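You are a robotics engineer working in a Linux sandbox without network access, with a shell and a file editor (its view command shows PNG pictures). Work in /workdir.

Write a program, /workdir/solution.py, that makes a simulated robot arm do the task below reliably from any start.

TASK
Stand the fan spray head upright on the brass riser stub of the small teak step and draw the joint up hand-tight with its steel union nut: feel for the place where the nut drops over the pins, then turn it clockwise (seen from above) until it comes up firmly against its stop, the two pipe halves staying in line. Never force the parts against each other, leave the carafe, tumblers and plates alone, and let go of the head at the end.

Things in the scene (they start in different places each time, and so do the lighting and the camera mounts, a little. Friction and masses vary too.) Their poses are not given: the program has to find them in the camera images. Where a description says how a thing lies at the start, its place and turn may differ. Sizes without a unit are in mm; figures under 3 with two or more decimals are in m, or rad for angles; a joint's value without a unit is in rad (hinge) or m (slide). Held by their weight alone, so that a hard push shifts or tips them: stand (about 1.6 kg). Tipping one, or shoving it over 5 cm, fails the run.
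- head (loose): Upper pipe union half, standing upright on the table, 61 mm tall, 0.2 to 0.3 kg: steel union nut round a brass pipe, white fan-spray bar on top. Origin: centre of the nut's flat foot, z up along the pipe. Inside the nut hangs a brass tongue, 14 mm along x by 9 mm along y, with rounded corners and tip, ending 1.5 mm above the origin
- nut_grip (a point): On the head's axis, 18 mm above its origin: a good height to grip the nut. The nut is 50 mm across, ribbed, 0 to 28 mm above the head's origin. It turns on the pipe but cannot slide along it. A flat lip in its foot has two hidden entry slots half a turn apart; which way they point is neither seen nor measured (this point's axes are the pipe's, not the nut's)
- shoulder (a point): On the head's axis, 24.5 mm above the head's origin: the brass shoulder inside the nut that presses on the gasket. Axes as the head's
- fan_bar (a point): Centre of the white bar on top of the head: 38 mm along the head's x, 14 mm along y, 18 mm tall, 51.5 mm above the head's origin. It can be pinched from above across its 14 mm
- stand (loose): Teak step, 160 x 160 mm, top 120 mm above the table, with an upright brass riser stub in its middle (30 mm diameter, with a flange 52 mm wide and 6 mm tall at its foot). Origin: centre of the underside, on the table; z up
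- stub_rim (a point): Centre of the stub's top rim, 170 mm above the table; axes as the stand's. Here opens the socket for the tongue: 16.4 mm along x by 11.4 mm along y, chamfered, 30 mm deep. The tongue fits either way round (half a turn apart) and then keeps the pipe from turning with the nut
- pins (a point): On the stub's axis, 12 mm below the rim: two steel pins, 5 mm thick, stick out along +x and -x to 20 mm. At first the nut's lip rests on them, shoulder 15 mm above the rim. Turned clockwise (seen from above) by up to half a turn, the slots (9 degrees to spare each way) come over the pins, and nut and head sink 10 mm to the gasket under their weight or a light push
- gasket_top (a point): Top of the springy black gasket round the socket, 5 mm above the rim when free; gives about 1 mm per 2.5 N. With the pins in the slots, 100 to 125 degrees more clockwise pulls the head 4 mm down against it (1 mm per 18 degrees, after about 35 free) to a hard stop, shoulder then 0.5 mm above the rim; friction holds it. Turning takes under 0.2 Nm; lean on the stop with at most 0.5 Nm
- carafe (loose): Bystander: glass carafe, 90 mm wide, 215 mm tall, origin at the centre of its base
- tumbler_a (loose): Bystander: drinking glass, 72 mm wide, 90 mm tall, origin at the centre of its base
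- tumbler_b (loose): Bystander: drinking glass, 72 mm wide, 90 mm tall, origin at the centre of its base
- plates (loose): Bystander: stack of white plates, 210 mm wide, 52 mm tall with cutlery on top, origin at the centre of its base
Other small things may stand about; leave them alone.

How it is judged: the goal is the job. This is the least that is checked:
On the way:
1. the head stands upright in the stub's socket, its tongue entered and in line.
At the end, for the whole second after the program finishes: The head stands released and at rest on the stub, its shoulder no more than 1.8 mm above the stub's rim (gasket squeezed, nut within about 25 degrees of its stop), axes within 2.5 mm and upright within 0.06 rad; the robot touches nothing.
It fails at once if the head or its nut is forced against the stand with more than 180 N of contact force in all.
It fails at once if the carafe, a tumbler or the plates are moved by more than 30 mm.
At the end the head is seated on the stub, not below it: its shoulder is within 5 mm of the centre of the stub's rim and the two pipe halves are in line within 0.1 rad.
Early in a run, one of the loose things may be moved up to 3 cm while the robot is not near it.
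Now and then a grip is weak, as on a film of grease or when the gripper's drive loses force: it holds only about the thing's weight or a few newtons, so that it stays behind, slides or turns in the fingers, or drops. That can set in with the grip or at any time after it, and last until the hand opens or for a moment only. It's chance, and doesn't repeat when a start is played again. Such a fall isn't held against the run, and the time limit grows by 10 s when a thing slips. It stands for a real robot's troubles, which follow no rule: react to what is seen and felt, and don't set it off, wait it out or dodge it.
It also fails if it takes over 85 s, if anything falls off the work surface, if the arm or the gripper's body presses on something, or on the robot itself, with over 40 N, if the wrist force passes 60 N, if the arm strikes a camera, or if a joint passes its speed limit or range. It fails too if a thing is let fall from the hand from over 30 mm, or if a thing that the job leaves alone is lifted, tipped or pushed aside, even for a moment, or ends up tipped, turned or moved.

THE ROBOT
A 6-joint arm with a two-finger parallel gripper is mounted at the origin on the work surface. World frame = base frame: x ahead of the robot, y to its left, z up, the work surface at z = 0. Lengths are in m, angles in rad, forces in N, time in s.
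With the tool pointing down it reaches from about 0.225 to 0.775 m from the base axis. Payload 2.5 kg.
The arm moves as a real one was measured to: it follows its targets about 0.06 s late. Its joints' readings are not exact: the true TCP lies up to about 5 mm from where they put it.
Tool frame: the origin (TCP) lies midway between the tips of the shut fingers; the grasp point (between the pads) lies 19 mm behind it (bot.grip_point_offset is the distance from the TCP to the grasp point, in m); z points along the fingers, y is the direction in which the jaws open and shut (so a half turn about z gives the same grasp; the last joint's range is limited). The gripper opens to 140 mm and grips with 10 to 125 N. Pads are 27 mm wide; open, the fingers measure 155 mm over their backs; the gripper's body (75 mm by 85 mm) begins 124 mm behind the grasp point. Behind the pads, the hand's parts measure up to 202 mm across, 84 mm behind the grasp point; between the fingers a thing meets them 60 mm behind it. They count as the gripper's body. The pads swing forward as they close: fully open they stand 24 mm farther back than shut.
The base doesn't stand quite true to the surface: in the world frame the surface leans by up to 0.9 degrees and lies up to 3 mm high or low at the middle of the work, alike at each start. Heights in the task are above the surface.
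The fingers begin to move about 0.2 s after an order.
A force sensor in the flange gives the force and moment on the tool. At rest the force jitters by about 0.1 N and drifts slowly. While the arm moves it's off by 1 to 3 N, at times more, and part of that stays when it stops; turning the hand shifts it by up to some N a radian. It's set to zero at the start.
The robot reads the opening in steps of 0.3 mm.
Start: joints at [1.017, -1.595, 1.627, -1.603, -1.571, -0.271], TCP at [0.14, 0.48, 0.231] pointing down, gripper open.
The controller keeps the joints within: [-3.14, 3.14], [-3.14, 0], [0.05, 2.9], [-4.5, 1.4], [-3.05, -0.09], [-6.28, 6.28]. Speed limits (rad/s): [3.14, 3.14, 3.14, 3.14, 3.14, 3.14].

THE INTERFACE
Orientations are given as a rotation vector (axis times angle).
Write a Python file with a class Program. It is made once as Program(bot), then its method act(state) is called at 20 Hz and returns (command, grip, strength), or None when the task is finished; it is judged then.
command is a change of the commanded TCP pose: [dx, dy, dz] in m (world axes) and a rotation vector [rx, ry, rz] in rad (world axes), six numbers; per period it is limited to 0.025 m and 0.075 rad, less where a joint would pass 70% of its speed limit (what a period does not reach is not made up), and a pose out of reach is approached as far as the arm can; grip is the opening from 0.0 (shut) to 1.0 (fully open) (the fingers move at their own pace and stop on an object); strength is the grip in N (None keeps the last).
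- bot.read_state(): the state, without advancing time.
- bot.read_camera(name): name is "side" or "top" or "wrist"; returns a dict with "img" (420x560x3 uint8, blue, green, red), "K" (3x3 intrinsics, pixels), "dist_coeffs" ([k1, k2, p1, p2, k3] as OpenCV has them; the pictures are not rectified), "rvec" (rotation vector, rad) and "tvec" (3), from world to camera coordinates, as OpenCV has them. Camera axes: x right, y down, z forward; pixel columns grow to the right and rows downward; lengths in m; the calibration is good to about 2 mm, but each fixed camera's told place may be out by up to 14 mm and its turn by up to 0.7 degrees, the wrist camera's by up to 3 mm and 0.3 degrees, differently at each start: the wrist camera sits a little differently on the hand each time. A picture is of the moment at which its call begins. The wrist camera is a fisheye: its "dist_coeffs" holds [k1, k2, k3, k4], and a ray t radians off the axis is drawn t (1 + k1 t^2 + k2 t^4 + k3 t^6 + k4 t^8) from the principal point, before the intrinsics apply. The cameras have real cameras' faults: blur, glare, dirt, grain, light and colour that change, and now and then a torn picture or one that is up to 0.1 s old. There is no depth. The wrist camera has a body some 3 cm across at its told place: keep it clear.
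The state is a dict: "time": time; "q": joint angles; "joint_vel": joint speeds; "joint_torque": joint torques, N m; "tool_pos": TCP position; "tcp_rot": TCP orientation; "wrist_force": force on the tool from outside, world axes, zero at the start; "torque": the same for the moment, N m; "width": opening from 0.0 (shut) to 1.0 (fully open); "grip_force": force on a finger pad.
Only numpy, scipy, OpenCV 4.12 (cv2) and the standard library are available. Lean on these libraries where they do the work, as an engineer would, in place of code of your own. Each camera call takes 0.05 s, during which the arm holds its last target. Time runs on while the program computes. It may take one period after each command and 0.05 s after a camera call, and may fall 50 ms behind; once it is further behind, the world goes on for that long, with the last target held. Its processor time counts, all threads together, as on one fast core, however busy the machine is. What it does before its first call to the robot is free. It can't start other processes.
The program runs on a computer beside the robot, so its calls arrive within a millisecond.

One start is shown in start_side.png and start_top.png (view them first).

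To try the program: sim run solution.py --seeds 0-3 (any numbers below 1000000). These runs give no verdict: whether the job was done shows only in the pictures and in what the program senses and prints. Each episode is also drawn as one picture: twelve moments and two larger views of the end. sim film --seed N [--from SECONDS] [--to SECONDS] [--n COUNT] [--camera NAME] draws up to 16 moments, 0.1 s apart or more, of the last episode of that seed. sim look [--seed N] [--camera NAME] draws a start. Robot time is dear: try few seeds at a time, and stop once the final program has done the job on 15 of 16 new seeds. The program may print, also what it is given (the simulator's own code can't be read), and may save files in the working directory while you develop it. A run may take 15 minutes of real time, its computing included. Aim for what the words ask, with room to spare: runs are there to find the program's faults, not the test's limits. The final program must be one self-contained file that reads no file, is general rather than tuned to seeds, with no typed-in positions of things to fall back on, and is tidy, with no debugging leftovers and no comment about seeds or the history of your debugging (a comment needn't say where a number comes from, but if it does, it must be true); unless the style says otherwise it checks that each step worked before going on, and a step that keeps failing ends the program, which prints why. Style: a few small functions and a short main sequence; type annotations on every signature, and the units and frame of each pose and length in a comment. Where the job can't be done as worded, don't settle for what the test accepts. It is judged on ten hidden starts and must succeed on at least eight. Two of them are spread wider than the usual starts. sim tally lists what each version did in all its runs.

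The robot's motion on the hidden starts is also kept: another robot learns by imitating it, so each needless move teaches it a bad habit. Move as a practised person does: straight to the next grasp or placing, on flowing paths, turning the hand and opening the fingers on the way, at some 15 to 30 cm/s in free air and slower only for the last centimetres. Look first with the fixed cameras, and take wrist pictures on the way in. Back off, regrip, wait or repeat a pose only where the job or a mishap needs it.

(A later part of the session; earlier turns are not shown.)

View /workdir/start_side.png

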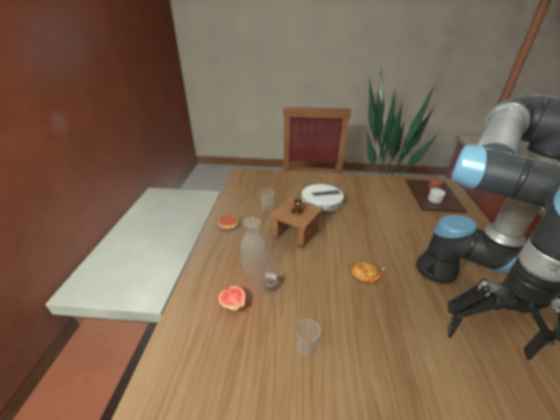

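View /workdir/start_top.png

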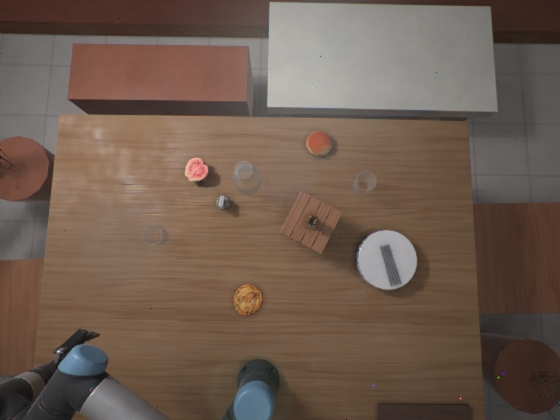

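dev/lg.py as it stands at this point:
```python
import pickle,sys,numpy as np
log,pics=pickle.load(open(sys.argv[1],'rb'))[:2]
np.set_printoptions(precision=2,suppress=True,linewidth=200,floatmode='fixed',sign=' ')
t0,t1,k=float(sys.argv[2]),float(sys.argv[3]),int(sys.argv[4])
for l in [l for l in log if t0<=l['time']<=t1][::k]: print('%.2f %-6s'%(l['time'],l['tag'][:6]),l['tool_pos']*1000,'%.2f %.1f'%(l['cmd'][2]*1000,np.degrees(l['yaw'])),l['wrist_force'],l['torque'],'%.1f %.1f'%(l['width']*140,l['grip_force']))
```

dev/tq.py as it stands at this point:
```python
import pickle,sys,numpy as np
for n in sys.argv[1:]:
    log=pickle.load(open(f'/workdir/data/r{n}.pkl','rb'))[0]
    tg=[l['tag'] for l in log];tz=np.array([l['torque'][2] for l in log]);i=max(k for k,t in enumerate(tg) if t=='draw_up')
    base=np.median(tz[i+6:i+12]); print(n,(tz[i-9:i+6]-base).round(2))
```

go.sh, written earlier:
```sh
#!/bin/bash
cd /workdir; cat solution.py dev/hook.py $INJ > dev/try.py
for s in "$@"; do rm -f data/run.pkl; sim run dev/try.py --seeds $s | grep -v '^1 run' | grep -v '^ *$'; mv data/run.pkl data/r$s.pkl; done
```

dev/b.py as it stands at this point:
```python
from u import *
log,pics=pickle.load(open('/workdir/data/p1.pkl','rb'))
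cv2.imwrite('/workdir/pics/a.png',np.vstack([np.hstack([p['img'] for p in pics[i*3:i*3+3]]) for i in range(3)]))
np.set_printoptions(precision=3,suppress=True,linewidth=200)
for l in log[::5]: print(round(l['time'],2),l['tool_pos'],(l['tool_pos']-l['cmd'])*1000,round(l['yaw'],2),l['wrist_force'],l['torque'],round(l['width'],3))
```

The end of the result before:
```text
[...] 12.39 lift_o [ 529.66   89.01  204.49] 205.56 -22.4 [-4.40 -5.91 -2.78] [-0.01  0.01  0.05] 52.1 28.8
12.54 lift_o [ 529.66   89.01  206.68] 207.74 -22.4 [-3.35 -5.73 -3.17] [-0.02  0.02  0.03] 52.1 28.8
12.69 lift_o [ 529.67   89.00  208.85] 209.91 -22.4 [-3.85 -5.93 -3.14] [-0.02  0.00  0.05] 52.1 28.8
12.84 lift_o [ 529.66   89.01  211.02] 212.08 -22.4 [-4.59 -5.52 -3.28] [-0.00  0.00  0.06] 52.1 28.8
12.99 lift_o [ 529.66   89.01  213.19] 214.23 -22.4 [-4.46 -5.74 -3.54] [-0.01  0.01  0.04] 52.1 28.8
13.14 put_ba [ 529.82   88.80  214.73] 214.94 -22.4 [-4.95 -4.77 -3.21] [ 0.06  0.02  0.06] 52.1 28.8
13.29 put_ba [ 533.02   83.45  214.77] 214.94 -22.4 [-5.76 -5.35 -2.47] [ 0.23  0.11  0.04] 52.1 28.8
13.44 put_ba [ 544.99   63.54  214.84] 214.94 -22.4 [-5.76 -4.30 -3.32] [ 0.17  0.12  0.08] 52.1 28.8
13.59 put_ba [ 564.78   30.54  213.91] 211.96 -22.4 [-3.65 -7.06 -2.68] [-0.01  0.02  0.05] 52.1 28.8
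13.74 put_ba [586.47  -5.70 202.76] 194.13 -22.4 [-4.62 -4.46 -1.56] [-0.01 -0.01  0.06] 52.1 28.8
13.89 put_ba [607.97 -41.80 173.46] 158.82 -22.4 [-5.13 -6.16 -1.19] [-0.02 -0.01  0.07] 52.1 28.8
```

```bash
cd /workdir && python3 dev/lg.py data/r23.pkl 23.3 30 2; python3 dev/tq.py 23 27
```

```text
23.34 find_s [ 528.68   85.90  175.85] 175.50 41.5 [ 1.47 -2.21  4.89] [ 0.07 -0.02  0.06] 48.2 30.7
23.44 find_s [ 528.63   85.94  175.87] 175.52 36.4 [ 0.57 -1.92  5.08] [ 0.04 -0.07  0.08] 48.2 30.7
23.54 find_s [ 528.58   86.00  175.88] 175.55 31.2 [-0.37 -3.00  3.45] [ 0.05 -0.10  0.11] 48.2 30.7
23.64 find_s [ 528.49   86.08  175.77] 175.50 26.1 [-0.60 -2.46  1.56] [ 0.06 -0.13  0.09] 48.2 30.5
23.74 find_s [ 528.31   86.19  175.42] 175.28 22.7 [ 0.24 -3.21 -2.12] [ 0.13 -0.13  0.04] 48.2 30.3
23.84 find_s [ 528.27   86.24  174.65] 174.06 22.2 [-0.01 -3.83 -0.60] [ 0.16 -0.05  0.08] 48.2 30.3
23.94 find_s [ 528.26   86.25  173.50] 172.95 21.2 [-0.43 -4.44 -0.53] [ 0.20 -0.06  0.04] 48.2 30.4
24.04 follow [ 528.23   86.29  172.28] 171.53 20.9 [-0.70 -3.83 -1.61] [ 0.20 -0.07  0.08] 48.2 30.3
24.14 follow [ 528.21   86.29  170.65] 169.84 20.9 [-0.79 -3.45 -1.42] [ 0.24 -0.09  0.07] 48.2 30.3
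24.24 follow [ 528.21   86.31  168.94] 168.16 20.9 [ 0.38 -2.33 -1.77] [ 0.27 -0.09  0.06] 48.2 30.3
24.34 follow [ 528.22   86.32  167.25] 166.44 20.9 [-0.41 -3.30 -2.25] [ 0.27 -0.11  0.09] 48.2 30.3
24.44 follow [ 528.24   86.34  165.54] 164.68 20.9 [-1.78 -2.79 -1.05] [ 0.30  0.10  0.10] 48.2 30.4
24.59 draw_u [ 528.28   86.35  163.98] 163.87 20.2 [-2.81 -3.56  3.24] [ 0.30  0.56  0.08] 48.2 30.7
24.69 draw_u [ 528.25   86.39  164.08] 164.03 16.6 [-1.24 -3.84  3.10] [ 0.30  0.29  0.08] 48.2 30.6
24.79 draw_u [ 528.22   86.44  164.22] 164.18 11.5 [-2.52 -3.90  1.54] [ 0.20  0.19  0.11] 48.2 30.5
24.89 draw_u [ 528.21   86.50  164.32] 164.23 6.3 [-1.61 -5.15  0.79] [ 0.17  0.16  0.09] 48.2 30.5
24.99 draw_u [ 528.20   86.57  164.33] 164.26 1.1 [-2.16 -4.27  2.37] [ 0.17  0.14  0.09] 48.2 30.5
25.09 draw_u [ 528.20   86.63  164.40] 164.38 -4.0 [-3.57 -5.03  1.72] [ 0.11  0.13  0.09] 48.2 30.5
25.19 draw_u [ 528.20   86.70  164.49] 164.39 -9.2 [-2.27 -5.63  1.19] [ 0.08  0.14  0.05] 48.2 30.5
25.29 draw_u [ 528.21   86.76  164.47] 164.39 -14.3 [-4.08 -5.39  0.45] [ 0.03  0.13  0.09] 48.2 30.5
25.39 draw_u [ 528.24   86.81  164.47] 164.40 -19.5 [-4.91 -5.95  2.03] [ 0.02  0.17  0.07] 48.2 30.5
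25.49 draw_u [ 528.25   86.88  164.51] 164.45 -24.6 [-5.36 -6.03  2.01] [-0.03  0.17  0.08] 48.2 30.5
25.59 draw_u [ 528.28   86.93  164.54] 164.52 -29.8 [-6.29 -7.10  0.22] [-0.06  0.16  0.06] 48.2 30.5
25.69 draw_u [ 528.31   86.99  164.56] 164.48 -35.0 [-6.88 -5.86  2.15] [-0.07  0.21  0.06] 48.2 30.5
25.79 draw_u [ 528.35   87.04  164.57] 164.55 -40.1 [-7.80 -6.96  1.15] [-0.11  0.22  0.05] 48.2 30.5
25.89 draw_u [ 528.39   87.08  164.59] 164.55 -45.3 [-6.37 -5.57  0.92] [-0.12  0.23 -0.00] 48.2 30.5
25.99 draw_u [ 528.44   87.12  164.59] 164.55 -50.4 [-8.12 -7.97  0.06] [-0.11  0.28 -0.02] 48.2 30.5
26.09 draw_u [ 528.49   87.16  164.58] 164.55 -55.6 [-9.12 -6.87  0.73] [-0.11  0.33 -0.04] 48.2 30.5
26.19 draw_u [ 528.52   87.19  164.53] 164.51 -60.7 [-9.08 -5.27  0.13] [-0.11  0.15  0.01] 48.2 30.4
26.29 draw_u [ 528.55   87.22  164.38] 164.43 -65.9 [-8.73 -5.57 -1.34] [-0.13  0.03 -0.01] 48.2 30.3
26.39 draw_u [ 528.59   87.23  164.14] 164.27 -71.1 [-7.92 -5.78 -1.98] [-0.10 -0.11 -0.04] 48.2 30.2
26.49 draw_u [ 528.65   87.26  163.92] 164.05 -76.2 [-8.91 -4.44 -1.50] [-0.10 -0.07 -0.03] 48.2 30.2
26.59 draw_u [ 528.70   87.27  163.70] 163.88 -80.6 [-9.93 -4.97 -3.30] [-0.10 -0.05 -0.03] 48.2 30.2
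26.69 draw_u [ 528.75   87.27  163.48] 163.63 -83.7 [-10.28  -5.38  -2.39] [-0.07  0.05 -0.07] 48.2 30.2
26.79 draw_u [ 528.80   87.27  163.31] 163.44 -85.9 [-10.31  -5.06  -1.43] [-0.07  0.17 -0.07] 48.2 30.3
26.89 draw_u [ 528.83   87.28  163.17] 163.26 -87.5 [-10.39  -3.38  -1.86] [-0.07  0.25 -0.04] 48.2 30.3
26.99 draw_u [ 528.85   87.27  163.03] 163.11 -88.8 [-12.30  -2.52  -0.72] [-0.08  0.35 -0.04] 48.2 30.4
27.09 draw_u [ 528.87   87.28  162.95] 163.02 -90.1 [-11.29  -2.77   0.21] [-0.07  0.30 -0.07] 48.2 30.4
27.19 draw_u [ 528.88   87.27  162.90] 163.01 -91.4 [-11.35  -4.00   0.04] [-0.07  0.25 -0.10] 48.2 30.4
27.29 draw_u [ 528.89   87.26  162.86] 162.93 -92.8 [-10.67  -3.00   0.46] [-0.06  0.23 -0.09] 48.2 30.4
27.39 draw_u [ 528.91   87.26  162.80] 162.89 -94.1 [-11.72  -3.72  -0.68] [-0.06  0.26 -0.10] 48.2 30.4
27.49 draw_u [ 528.92   87.27  162.73] 162.79 -95.4 [-11.08  -3.73   0.19] [-0.07  0.27 -0.08] 48.2 30.4
27.59 draw_u [ 528.93   87.25  162.66] 162.72 -96.7 [-11.61  -2.72  -1.11] [-0.06  0.29 -0.09] 48.2 30.4
27.69 draw_u [ 528.95   87.25  162.58] 162.65 -98.0 [-11.58  -2.51   0.58] [-0.06  0.27 -0.10] 48.2 30.4
27.79 draw_u [ 528.95   87.25  162.53] 162.64 -99.4 [-11.33  -3.34   0.23] [-0.07  0.18 -0.12] 48.2 30.4
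27.89 draw_u [ 528.97   87.24  162.49] 162.58 -100.7 [-10.31  -3.27  -1.33] [-0.06  0.20 -0.11] 48.2 30.3
27.99 draw_u [ 528.99   87.23  162.40] 162.46 -102.0 [-11.24  -3.53  -1.08] [-0.06  0.28 -0.15] 48.2 30.4
28.09 draw_u [ 529.02   87.23  162.33] 162.36 -103.3 [-11.83  -2.99  -1.03] [-0.06  0.33 -0.10] 48.2 30.4
28.19 draw_u [ 529.02   87.22  162.25] 162.28 -104.6 [-11.28  -2.36  -0.34] [-0.08  0.34 -0.07] 48.2 30.4
28.29 draw_u [ 529.04   87.20  162.22] 162.25 -105.9 [-10.86  -2.44   0.40] [-0.11  0.30  0.09] 48.2 30.4
28.39 draw_u [ 529.08   87.21  162.22] 162.25 -105.9 [-10.30  -2.47  -0.02] [-0.06  0.09  0.09] 48.2 30.4
28.54 open_f [ 529.08   87.21  162.22] 162.25 -105.9 [-10.54  -2.68  -0.33] [-0.08  0.10  0.10] 48.2 30.4
28.64 open_f [ 529.09   87.22  162.23] 162.25 -105.9 [-10.42  -2.63  -0.30] [-0.07  0.10  0.11] 48.2 30.4
28.74 open_f [ 529.05   87.24  162.11] 162.25 -105.9 [-10.01  -2.41  -0.32] [ 0.00 -0.04 -0.20] 58.1 0.0
28.84 let_go [ 529.13   87.22  162.25] 162.38 -105.9 [-10.45  -2.44  -0.07] [ 0.01 -0.02 -0.22] 75.9 0.0
28.94 let_go [ 529.02   87.22  163.28] 165.64 -105.9 [-10.29  -2.57  -0.61] [-0.00 -0.05 -0.21] 75.9 0.0
29.04 let_go [ 528.89   87.23  169.39] 176.15 -105.9 [-10.57  -1.83  -0.74] [-0.01 -0.03 -0.20] 75.9 0.0
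29.14 let_go [ 528.91   87.23  183.25] 194.05 -105.9 [-10.76  -0.69  -1.34] [ 0.00 -0.00 -0.19] 75.9 0.0
29.24 let_go [ 529.08   87.23  203.13] 215.23 -105.9 [-10.67  -2.46   0.40] [-0.01 -0.02 -0.22] 75.9 0.0
29.34 let_go [ 529.28   87.21  223.81] 233.74 -105.9 [-12.41  -1.66   0.65] [-0.01 -0.02 -0.19] 75.9 0.0
29.44 let_go [ 529.38   87.20  239.57] 245.12 -105.9 [-11.17  -1.69   0.17] [ 0.01 -0.01 -0.22] 75.9 0.0
29.54 let_go [ 529.37   87.21  247.57] 249.01 -105.9 [-9.92 -3.07  0.09] [ 0.01 -0.02 -0.23] 75.9 0.0
29.64 let_go [ 529.25   87.21  249.36] 249.25 -105.9 [-10.29  -2.69  -0.00] [ 0.01 -0.01 -0.21] 75.9 0.0
23 [0.06 0.06 0.1  0.1  0.13 0.22 0.3  0.34 0.3  0.31 0.31 0.32 0.32 0.31
 0.01]
27 [ 0.07  0.07  0.07  0.08  0.11  0.18  0.26  0.32  0.34  0.34  0.33  0.34
  0.34  0.34 -0.01]
```

```bash
cd /workdir && for p in "iC 28" "iD 29" "iI 30" "iB 31"; do set -- $p; echo "== $p"; INJ=dev/$1.py dev/go.sh $2 | sed -E 's/ +H [0-9.]+ [0-9.]+ (None|\[[^]]*\])//g; s/ +S [0-9. ]+\[[^]]*\]//g' | grep -v '^ *$'; done
```

```text
== iC 28
seed 28: ran (19.56 s, 0.06 s of it while the program computed)
  peaks (forces smoothed over 0.04 s; joint_speed as a share of its limit): {'wrist_N': 5.71, 'joint_speed': 0.5}
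  printed:
Mishap: the nut did not go down to the gasket.
       stop after 126 deg, sank 2.9, twist 0.32
       level 158.4 -> 144.7, turned 174
Done: the nut is drawn up to its stop and the head is released.
seed 28 drawn, picture: /workdir/pics/film_62_28.png
== iD 29
seed 29: ran (23.62 s, 0.07 s of it while the program computed)
  peaks (forces smoothed over 0.04 s; joint_speed as a share of its limit): {'wrist_N': 6.47, 'joint_speed': 0.29}
  printed:
Mishap: the hand turned without coming to the nut's stop.
       stop after 57 deg, sank 2.3, twist 0.36
       level 148.0 -> 145.7, turned 57
Done: the nut is drawn up to its stop and the head is released.
seed 29 drawn, picture: /workdir/pics/film_63_29.png
== iI 30
seed 30: ran (31.79 s, 0.09 s of it while the program computed)
  peaks (forces smoothed over 0.04 s; joint_speed as a share of its limit): {'wrist_N': 13.99, 'joint_speed': 0.29}
  printed:
Mishap: the tongue did not find the socket.
       stop after 126 deg, sank 3.5, twist 0.31
       level 160.5 -> 146.6, turned 184
Done: the nut is drawn up to its stop and the head is released.
seed 30 drawn, picture: /workdir/pics/film_64_30.png
== iB 31
seed 31: ran (18.77 s, 0.12 s of it while the program computed)
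  peaks (forces smoothed over 0.04 s; joint_speed as a share of its limit): {'wrist_N': 5.68, 'joint_speed': 0.44}
  printed:
Mishap: the head slipped out of the fingers.
       stop after 125 deg, sank 3.1, twist 0.20
       level 160.5 -> 146.8, turned 170
Done: the nut is drawn up to its stop and the head is released.
seed 31 drawn, picture: /workdir/pics/film_65_31.png
```

```bash
cd /workdir && python3 - <<'E'
import ast,re
src=open('solution.py').read(); t=ast.parse(src)
names=set()
for n in t.body:
    if isinstance(n,(ast.FunctionDef,ast.ClassDef)): names.add(n.name)
    elif isinstance(n,ast.Assign):
        for x in ast.walk(n.targets[0]):
            if isinstance(x,ast.Name): names.add(x.id)
print('unused',[n for n in names if len(re.findall(r'\b'+n+r'\b',src))<2])
print('unannotated',[f.name for f in ast.walk(t) if isinstance(f,ast.FunctionDef) and (f.returns is None or any(a.annotation is None for a in f.args.args if a.arg!='self'))])
print(len(src.splitlines()), max(map(len,src.splitlines())))
E
grep -n -i 'seed\|debug\|todo' solution.py; sim run solution.py --seeds 200-203
```

```text
unused ['Program']
unannotated []
1013 120
seed 200: ran (16.43 s, 0.08 s of it while the program computed)
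  peaks (forces smoothed over 0.04 s; joint_speed as a share of its limit): {'wrist_N': 5.94, 'joint_speed': 0.29}
  printed:
    Done: the nut is drawn up to its stop and the head is released.
seed 201: ran (17.59 s, 0.09 s of it while the program computed)
  peaks (forces smoothed over 0.04 s; joint_speed as a share of its limit): {'wrist_N': 7.27, 'joint_speed': 0.3}
  printed:
    Done: the nut is drawn up to its stop and the head is released.
seed 202: ran (17.53 s, 0.08 s of it while the program computed)
  peaks (forces smoothed over 0.04 s; joint_speed as a share of its limit): {'wrist_N': 5.66, 'joint_speed': 0.29}
  printed:
    Done: the nut is drawn up to its stop and the head is released.
seed 203: ran (16.64 s, 0.14 s of it while the program computed)
  peaks (forces smoothed over 0.04 s; joint_speed as a share of its limit): {'wrist_N': 5.22, 'joint_speed': 0.29}
  printed:
    Done: the nut is drawn up to its stop and the head is released.
seed 200 drawn, picture: /workdir/pics/film_69_200.png
seed 201 drawn, picture: /workdir/pics/film_69_201.png
seed 202 drawn, picture: /workdir/pics/film_69_202.png
seed 203 drawn, picture: /workdir/pics/film_69_203.png
4 run
```

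View /workdir/pics/film_69_201.png

```bash
cd /workdir && sim run solution.py --seeds 204-209
```

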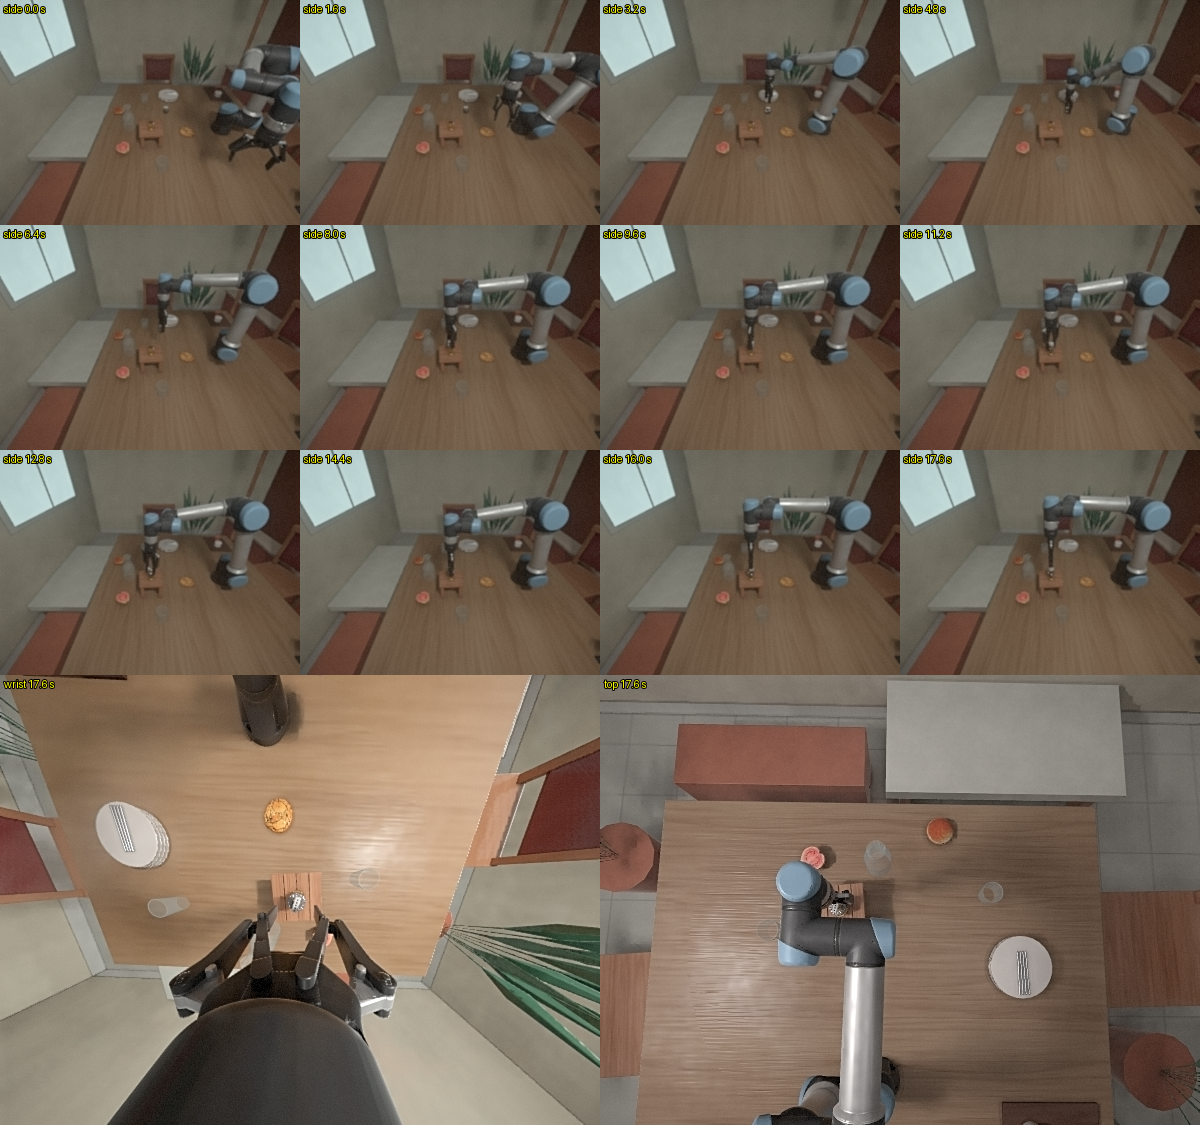

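```text
seed 204: ran (16.73 s, 0.18 s of it while the program computed)
  peaks (forces smoothed over 0.04 s; joint_speed as a share of its limit): {'wrist_N': 6.32, 'joint_speed': 0.29}
  printed:
    Done: the nut is drawn up to its stop and the head is released.
seed 205: ran (16.71 s, 0.11 s of it while the program computed)
  peaks (forces smoothed over 0.04 s; joint_speed as a share of its limit): {'wrist_N': 7.53, 'joint_speed': 0.29}
  printed:
    Done: the nut is drawn up to its stop and the head is released.
seed 206: ran (17.3 s, 0.15 s of it while the program computed)
  peaks (forces smoothed over 0.04 s; joint_speed as a share of its limit): {'wrist_N': 5.89, 'joint_speed': 0.37}
  printed:
    Done: the nut is drawn up to its stop and the head is released.
seed 207: ran (16.82 s, 0.07 s of it while the program computed)
  peaks (forces smoothed over 0.04 s; joint_speed as a share of its limit): {'wrist_N': 6.38, 'joint_speed': 0.29}
  printed:
    Done: the nut is drawn up to its stop and the head is released.
seed 208: ran (16.12 s, 0.07 s of it while the program computed)
  peaks (forces smoothed over 0.04 s; joint_speed as a share of its limit): {'wrist_N': 5.6, 'joint_speed': 0.47}
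  printed:
    Done: the nut is drawn up to its stop and the head is released.
seed 209: ran (15.15 s, 0.05 s of it while the program computed)
  peaks (forces smoothed over 0.04 s; joint_speed as a share of its limit): {'wrist_N': 6.27, 'joint_speed': 0.29}
  printed:
    Done: the nut is drawn up to its stop and the head is released.
seed 204 drawn, picture: /workdir/pics/film_75_204.png
seed 205 drawn, picture: /workdir/pics/film_75_205.png
seed 206 drawn, picture: /workdir/pics/film_75_206.png
seed 207 drawn, picture: /workdir/pics/film_75_207.png
seed 208 drawn, picture: /workdir/pics/film_75_208.png
seed 209 drawn, picture: /workdir/pics/film_75_209.png
6 run
```

```bash
cd /workdir && sim run solution.py --seeds 210-215; sim tally | tail -30
```

```text
seed 210: ran (15.92 s, 0.12 s of it while the program computed)
  peaks (forces smoothed over 0.04 s; joint_speed as a share of its limit): {'wrist_N': 7.37, 'joint_speed': 0.29}
  printed:
    Done: the nut is drawn up to its stop and the head is released.
seed 211: ran (16.66 s, 0.06 s of it while the program computed)
  peaks (forces smoothed over 0.04 s; joint_speed as a share of its limit): {'wrist_N': 6.0, 'joint_speed': 0.29}
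  printed:
    Done: the nut is drawn up to its stop and the head is released.
seed 212: ran (15.71 s, 0.06 s of it while the program computed)
  peaks (forces smoothed over 0.04 s; joint_speed as a share of its limit): {'wrist_N': 6.1, 'joint_speed': 0.29}
  printed:
    Done: the nut is drawn up to its stop and the head is released.
seed 213: ran (15.17 s, 0.07 s of it while the program computed)
  peaks (forces smoothed over 0.04 s; joint_speed as a share of its limit): {'wrist_N': 6.55, 'joint_speed': 0.29}
  printed:
    Done: the nut is drawn up to its stop and the head is released.
seed 214: ran (16.07 s, 0.07 s of it while the program computed)
  peaks (forces smoothed over 0.04 s; joint_speed as a share of its limit): {'wrist_N': 9.29, 'joint_speed': 0.29}
  printed:
    Done: the nut is drawn up to its stop and the head is released.
seed 215: ran (16.35 s, 0.05 s of it while the program computed)
  peaks (forces smoothed over 0.04 s; joint_speed as a share of its limit): {'wrist_N': 6.08, 'joint_speed': 0.29}
  printed:
    Done: the nut is drawn up to its stop and the head is released.
seed 210 drawn, picture: /workdir/pics/film_81_210.png
seed 211 drawn, picture: /workdir/pics/film_81_211.png
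seed 212 drawn, picture: /workdir/pics/film_81_212.png
seed 213 drawn, picture: /workdir/pics/film_81_213.png
seed 214 drawn, picture: /workdir/pics/film_81_214.png
seed 215 drawn, picture: /workdir/pics/film_81_215.png
6 run
versions 1-25: 54 runs
version 26, dev/try.py: 1 runs, on seeds 25; peak wrist force 6 N, highest fall 0 mm, largest shift of a thing to be left alone 0 mm
version 27, dev/try.py: 1 runs, on seeds 26; peak wrist force 11 N, highest fall 0 mm, largest shift of a thing to be left alone 0 mm
version 28, dev/try.py: 1 runs, on seeds 23; peak wrist force 8 N, highest fall 12 mm, largest shift of a thing to be left alone 0 mm
version 29, dev/try.py: 1 runs, on seeds 23; peak wrist force 10 N, highest fall 8 mm, largest shift of a thing to be left alone 0 mm
version 30, dev/try.py: 1 runs, on seeds 23; peak wrist force 6 N, highest fall 12 mm, largest shift of a thing to be left alone 0 mm
version 31, dev/try.py: 1 runs, on seeds 23; peak wrist force 8 N, highest fall 11 mm, largest shift of a thing to be left alone 0 mm
version 32, dev/try.py: 1 runs, on seeds 27; peak wrist force 10 N, highest fall 2 mm, largest shift of a thing to be left alone 0 mm
version 33, dev/try.py: 1 runs, on seeds 28; peak wrist force 6 N, highest fall 0 mm, largest shift of a thing to be left alone 0 mm
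version 34, dev/try.py: 1 runs, on seeds 29; peak wrist force 6 N, highest fall 0 mm, largest shift of a thing to be left alone 0 mm
version 35, dev/try.py: 1 runs, on seeds 30; peak wrist force 14 N, highest fall 0 mm, largest shift of a thing to be left alone 0 mm
version 36, dev/try.py: 1 runs, on seeds 31; peak wrist force 6 N, highest fall 4 mm, largest shift of a thing to be left alone 0 mm
version 37, solution.py as it stands: 16 runs, on seeds 200-215; peak wrist force 9 N, highest fall 0 mm, largest shift of a thing to be left alone 0 mm
```

```bash
cd /workdir && python3 - <<'E'
import cv2,glob,numpy as np
ims=[]
for s in range(200,216):
    im=cv2.imread(sorted(glob.glob(f'pics/film_*_{s}.png'))[-1])[675:,:600]
    c=cv2.resize(im[165:285,240:360],(330,330),interpolation=cv2.INTER_CUBIC)
    cv2.putText(c,str(s),(5,20),0,.6,(0,255,255),2); ims.append(c)
cv2.imwrite('pics/a.png',np.vstack([np.hstack(ims[i:i+4]) for i in range(0,16,4)]))
E
sim tally --help 2>&1 | head; sim tally | head -5
```

View /workdir/pics/a.png

```text
usage: sim tally [-h] [program]

positional arguments:
  program

options:
  -h, --help  show this help message and exit
versions 1-25: 54 runs
version 26, dev/try.py: 1 runs, on seeds 25; peak wrist force 6 N, highest fall 0 mm, largest shift of a thing to be left alone 0 mm
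version 27, dev/try.py: 1 runs, on seeds 26; peak wrist force 11 N, highest fall 0 mm, largest shift of a thing to be left alone 0 mm
version 28, dev/try.py: 1 runs, on seeds 23; peak wrist force 8 N, highest fall 12 mm, largest shift of a thing to be left alone 0 mm
version 29, dev/try.py: 1 runs, on seeds 23; peak wrist force 10 N, highest fall 8 mm, largest shift of a thing to be left alone 0 mm
```

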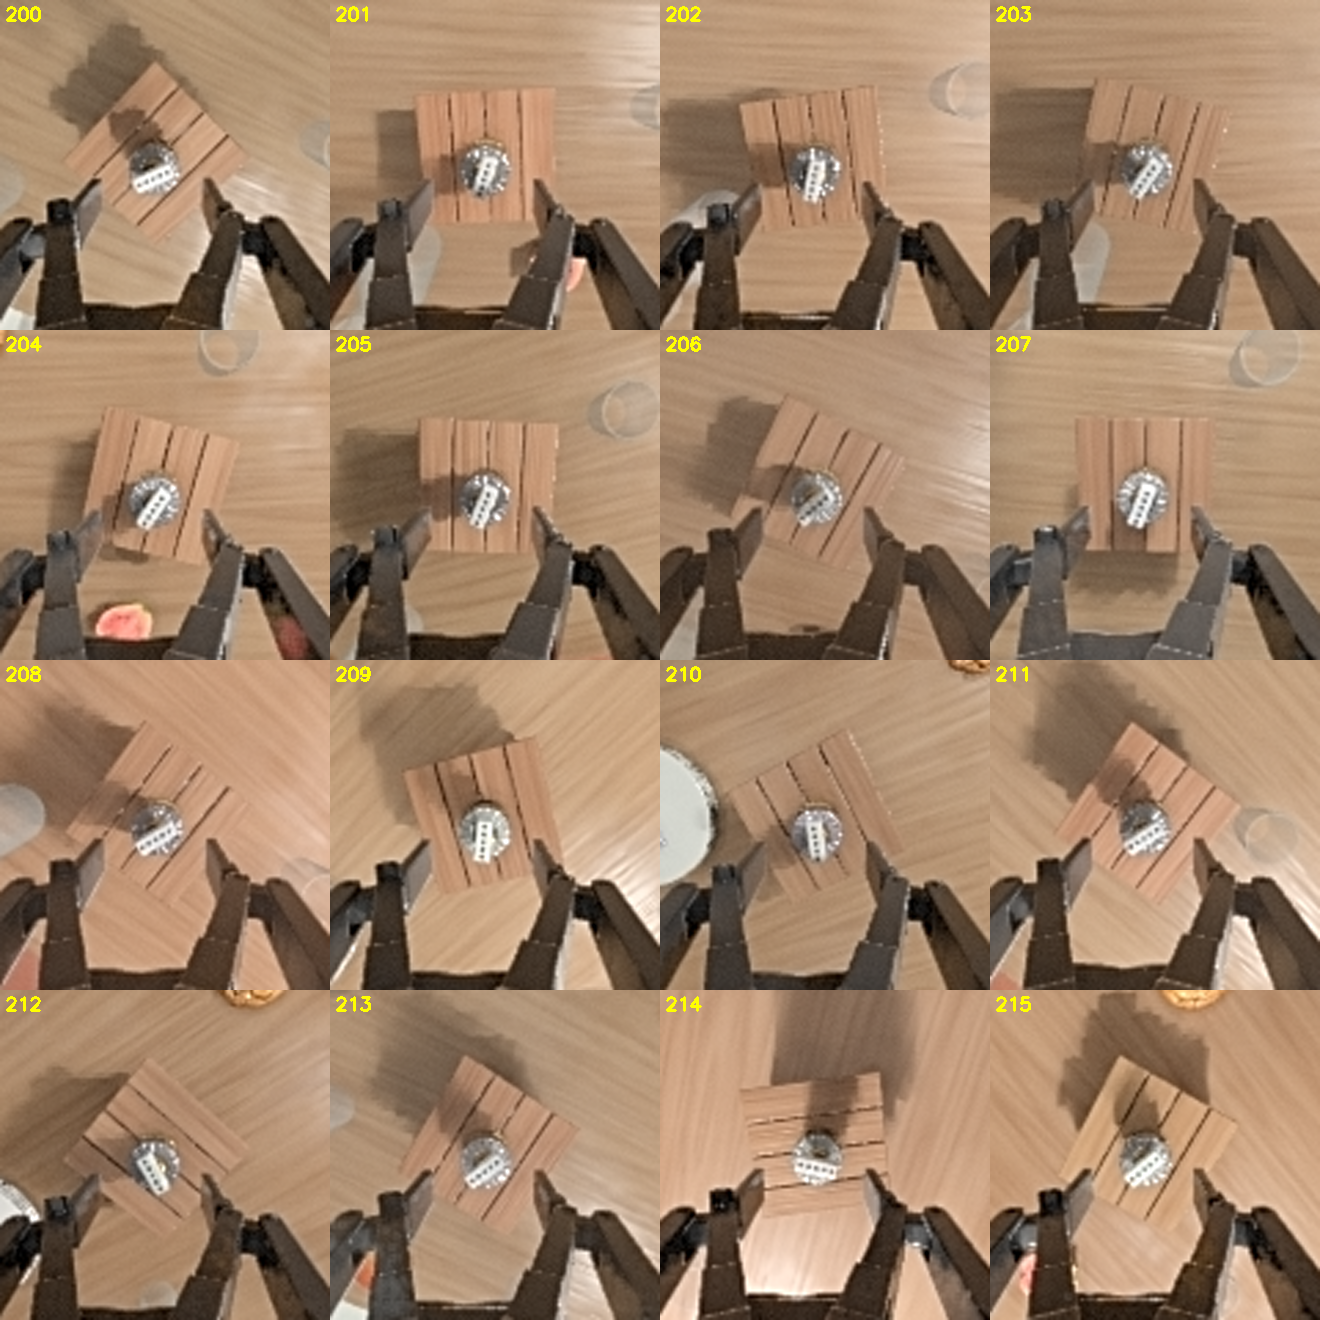

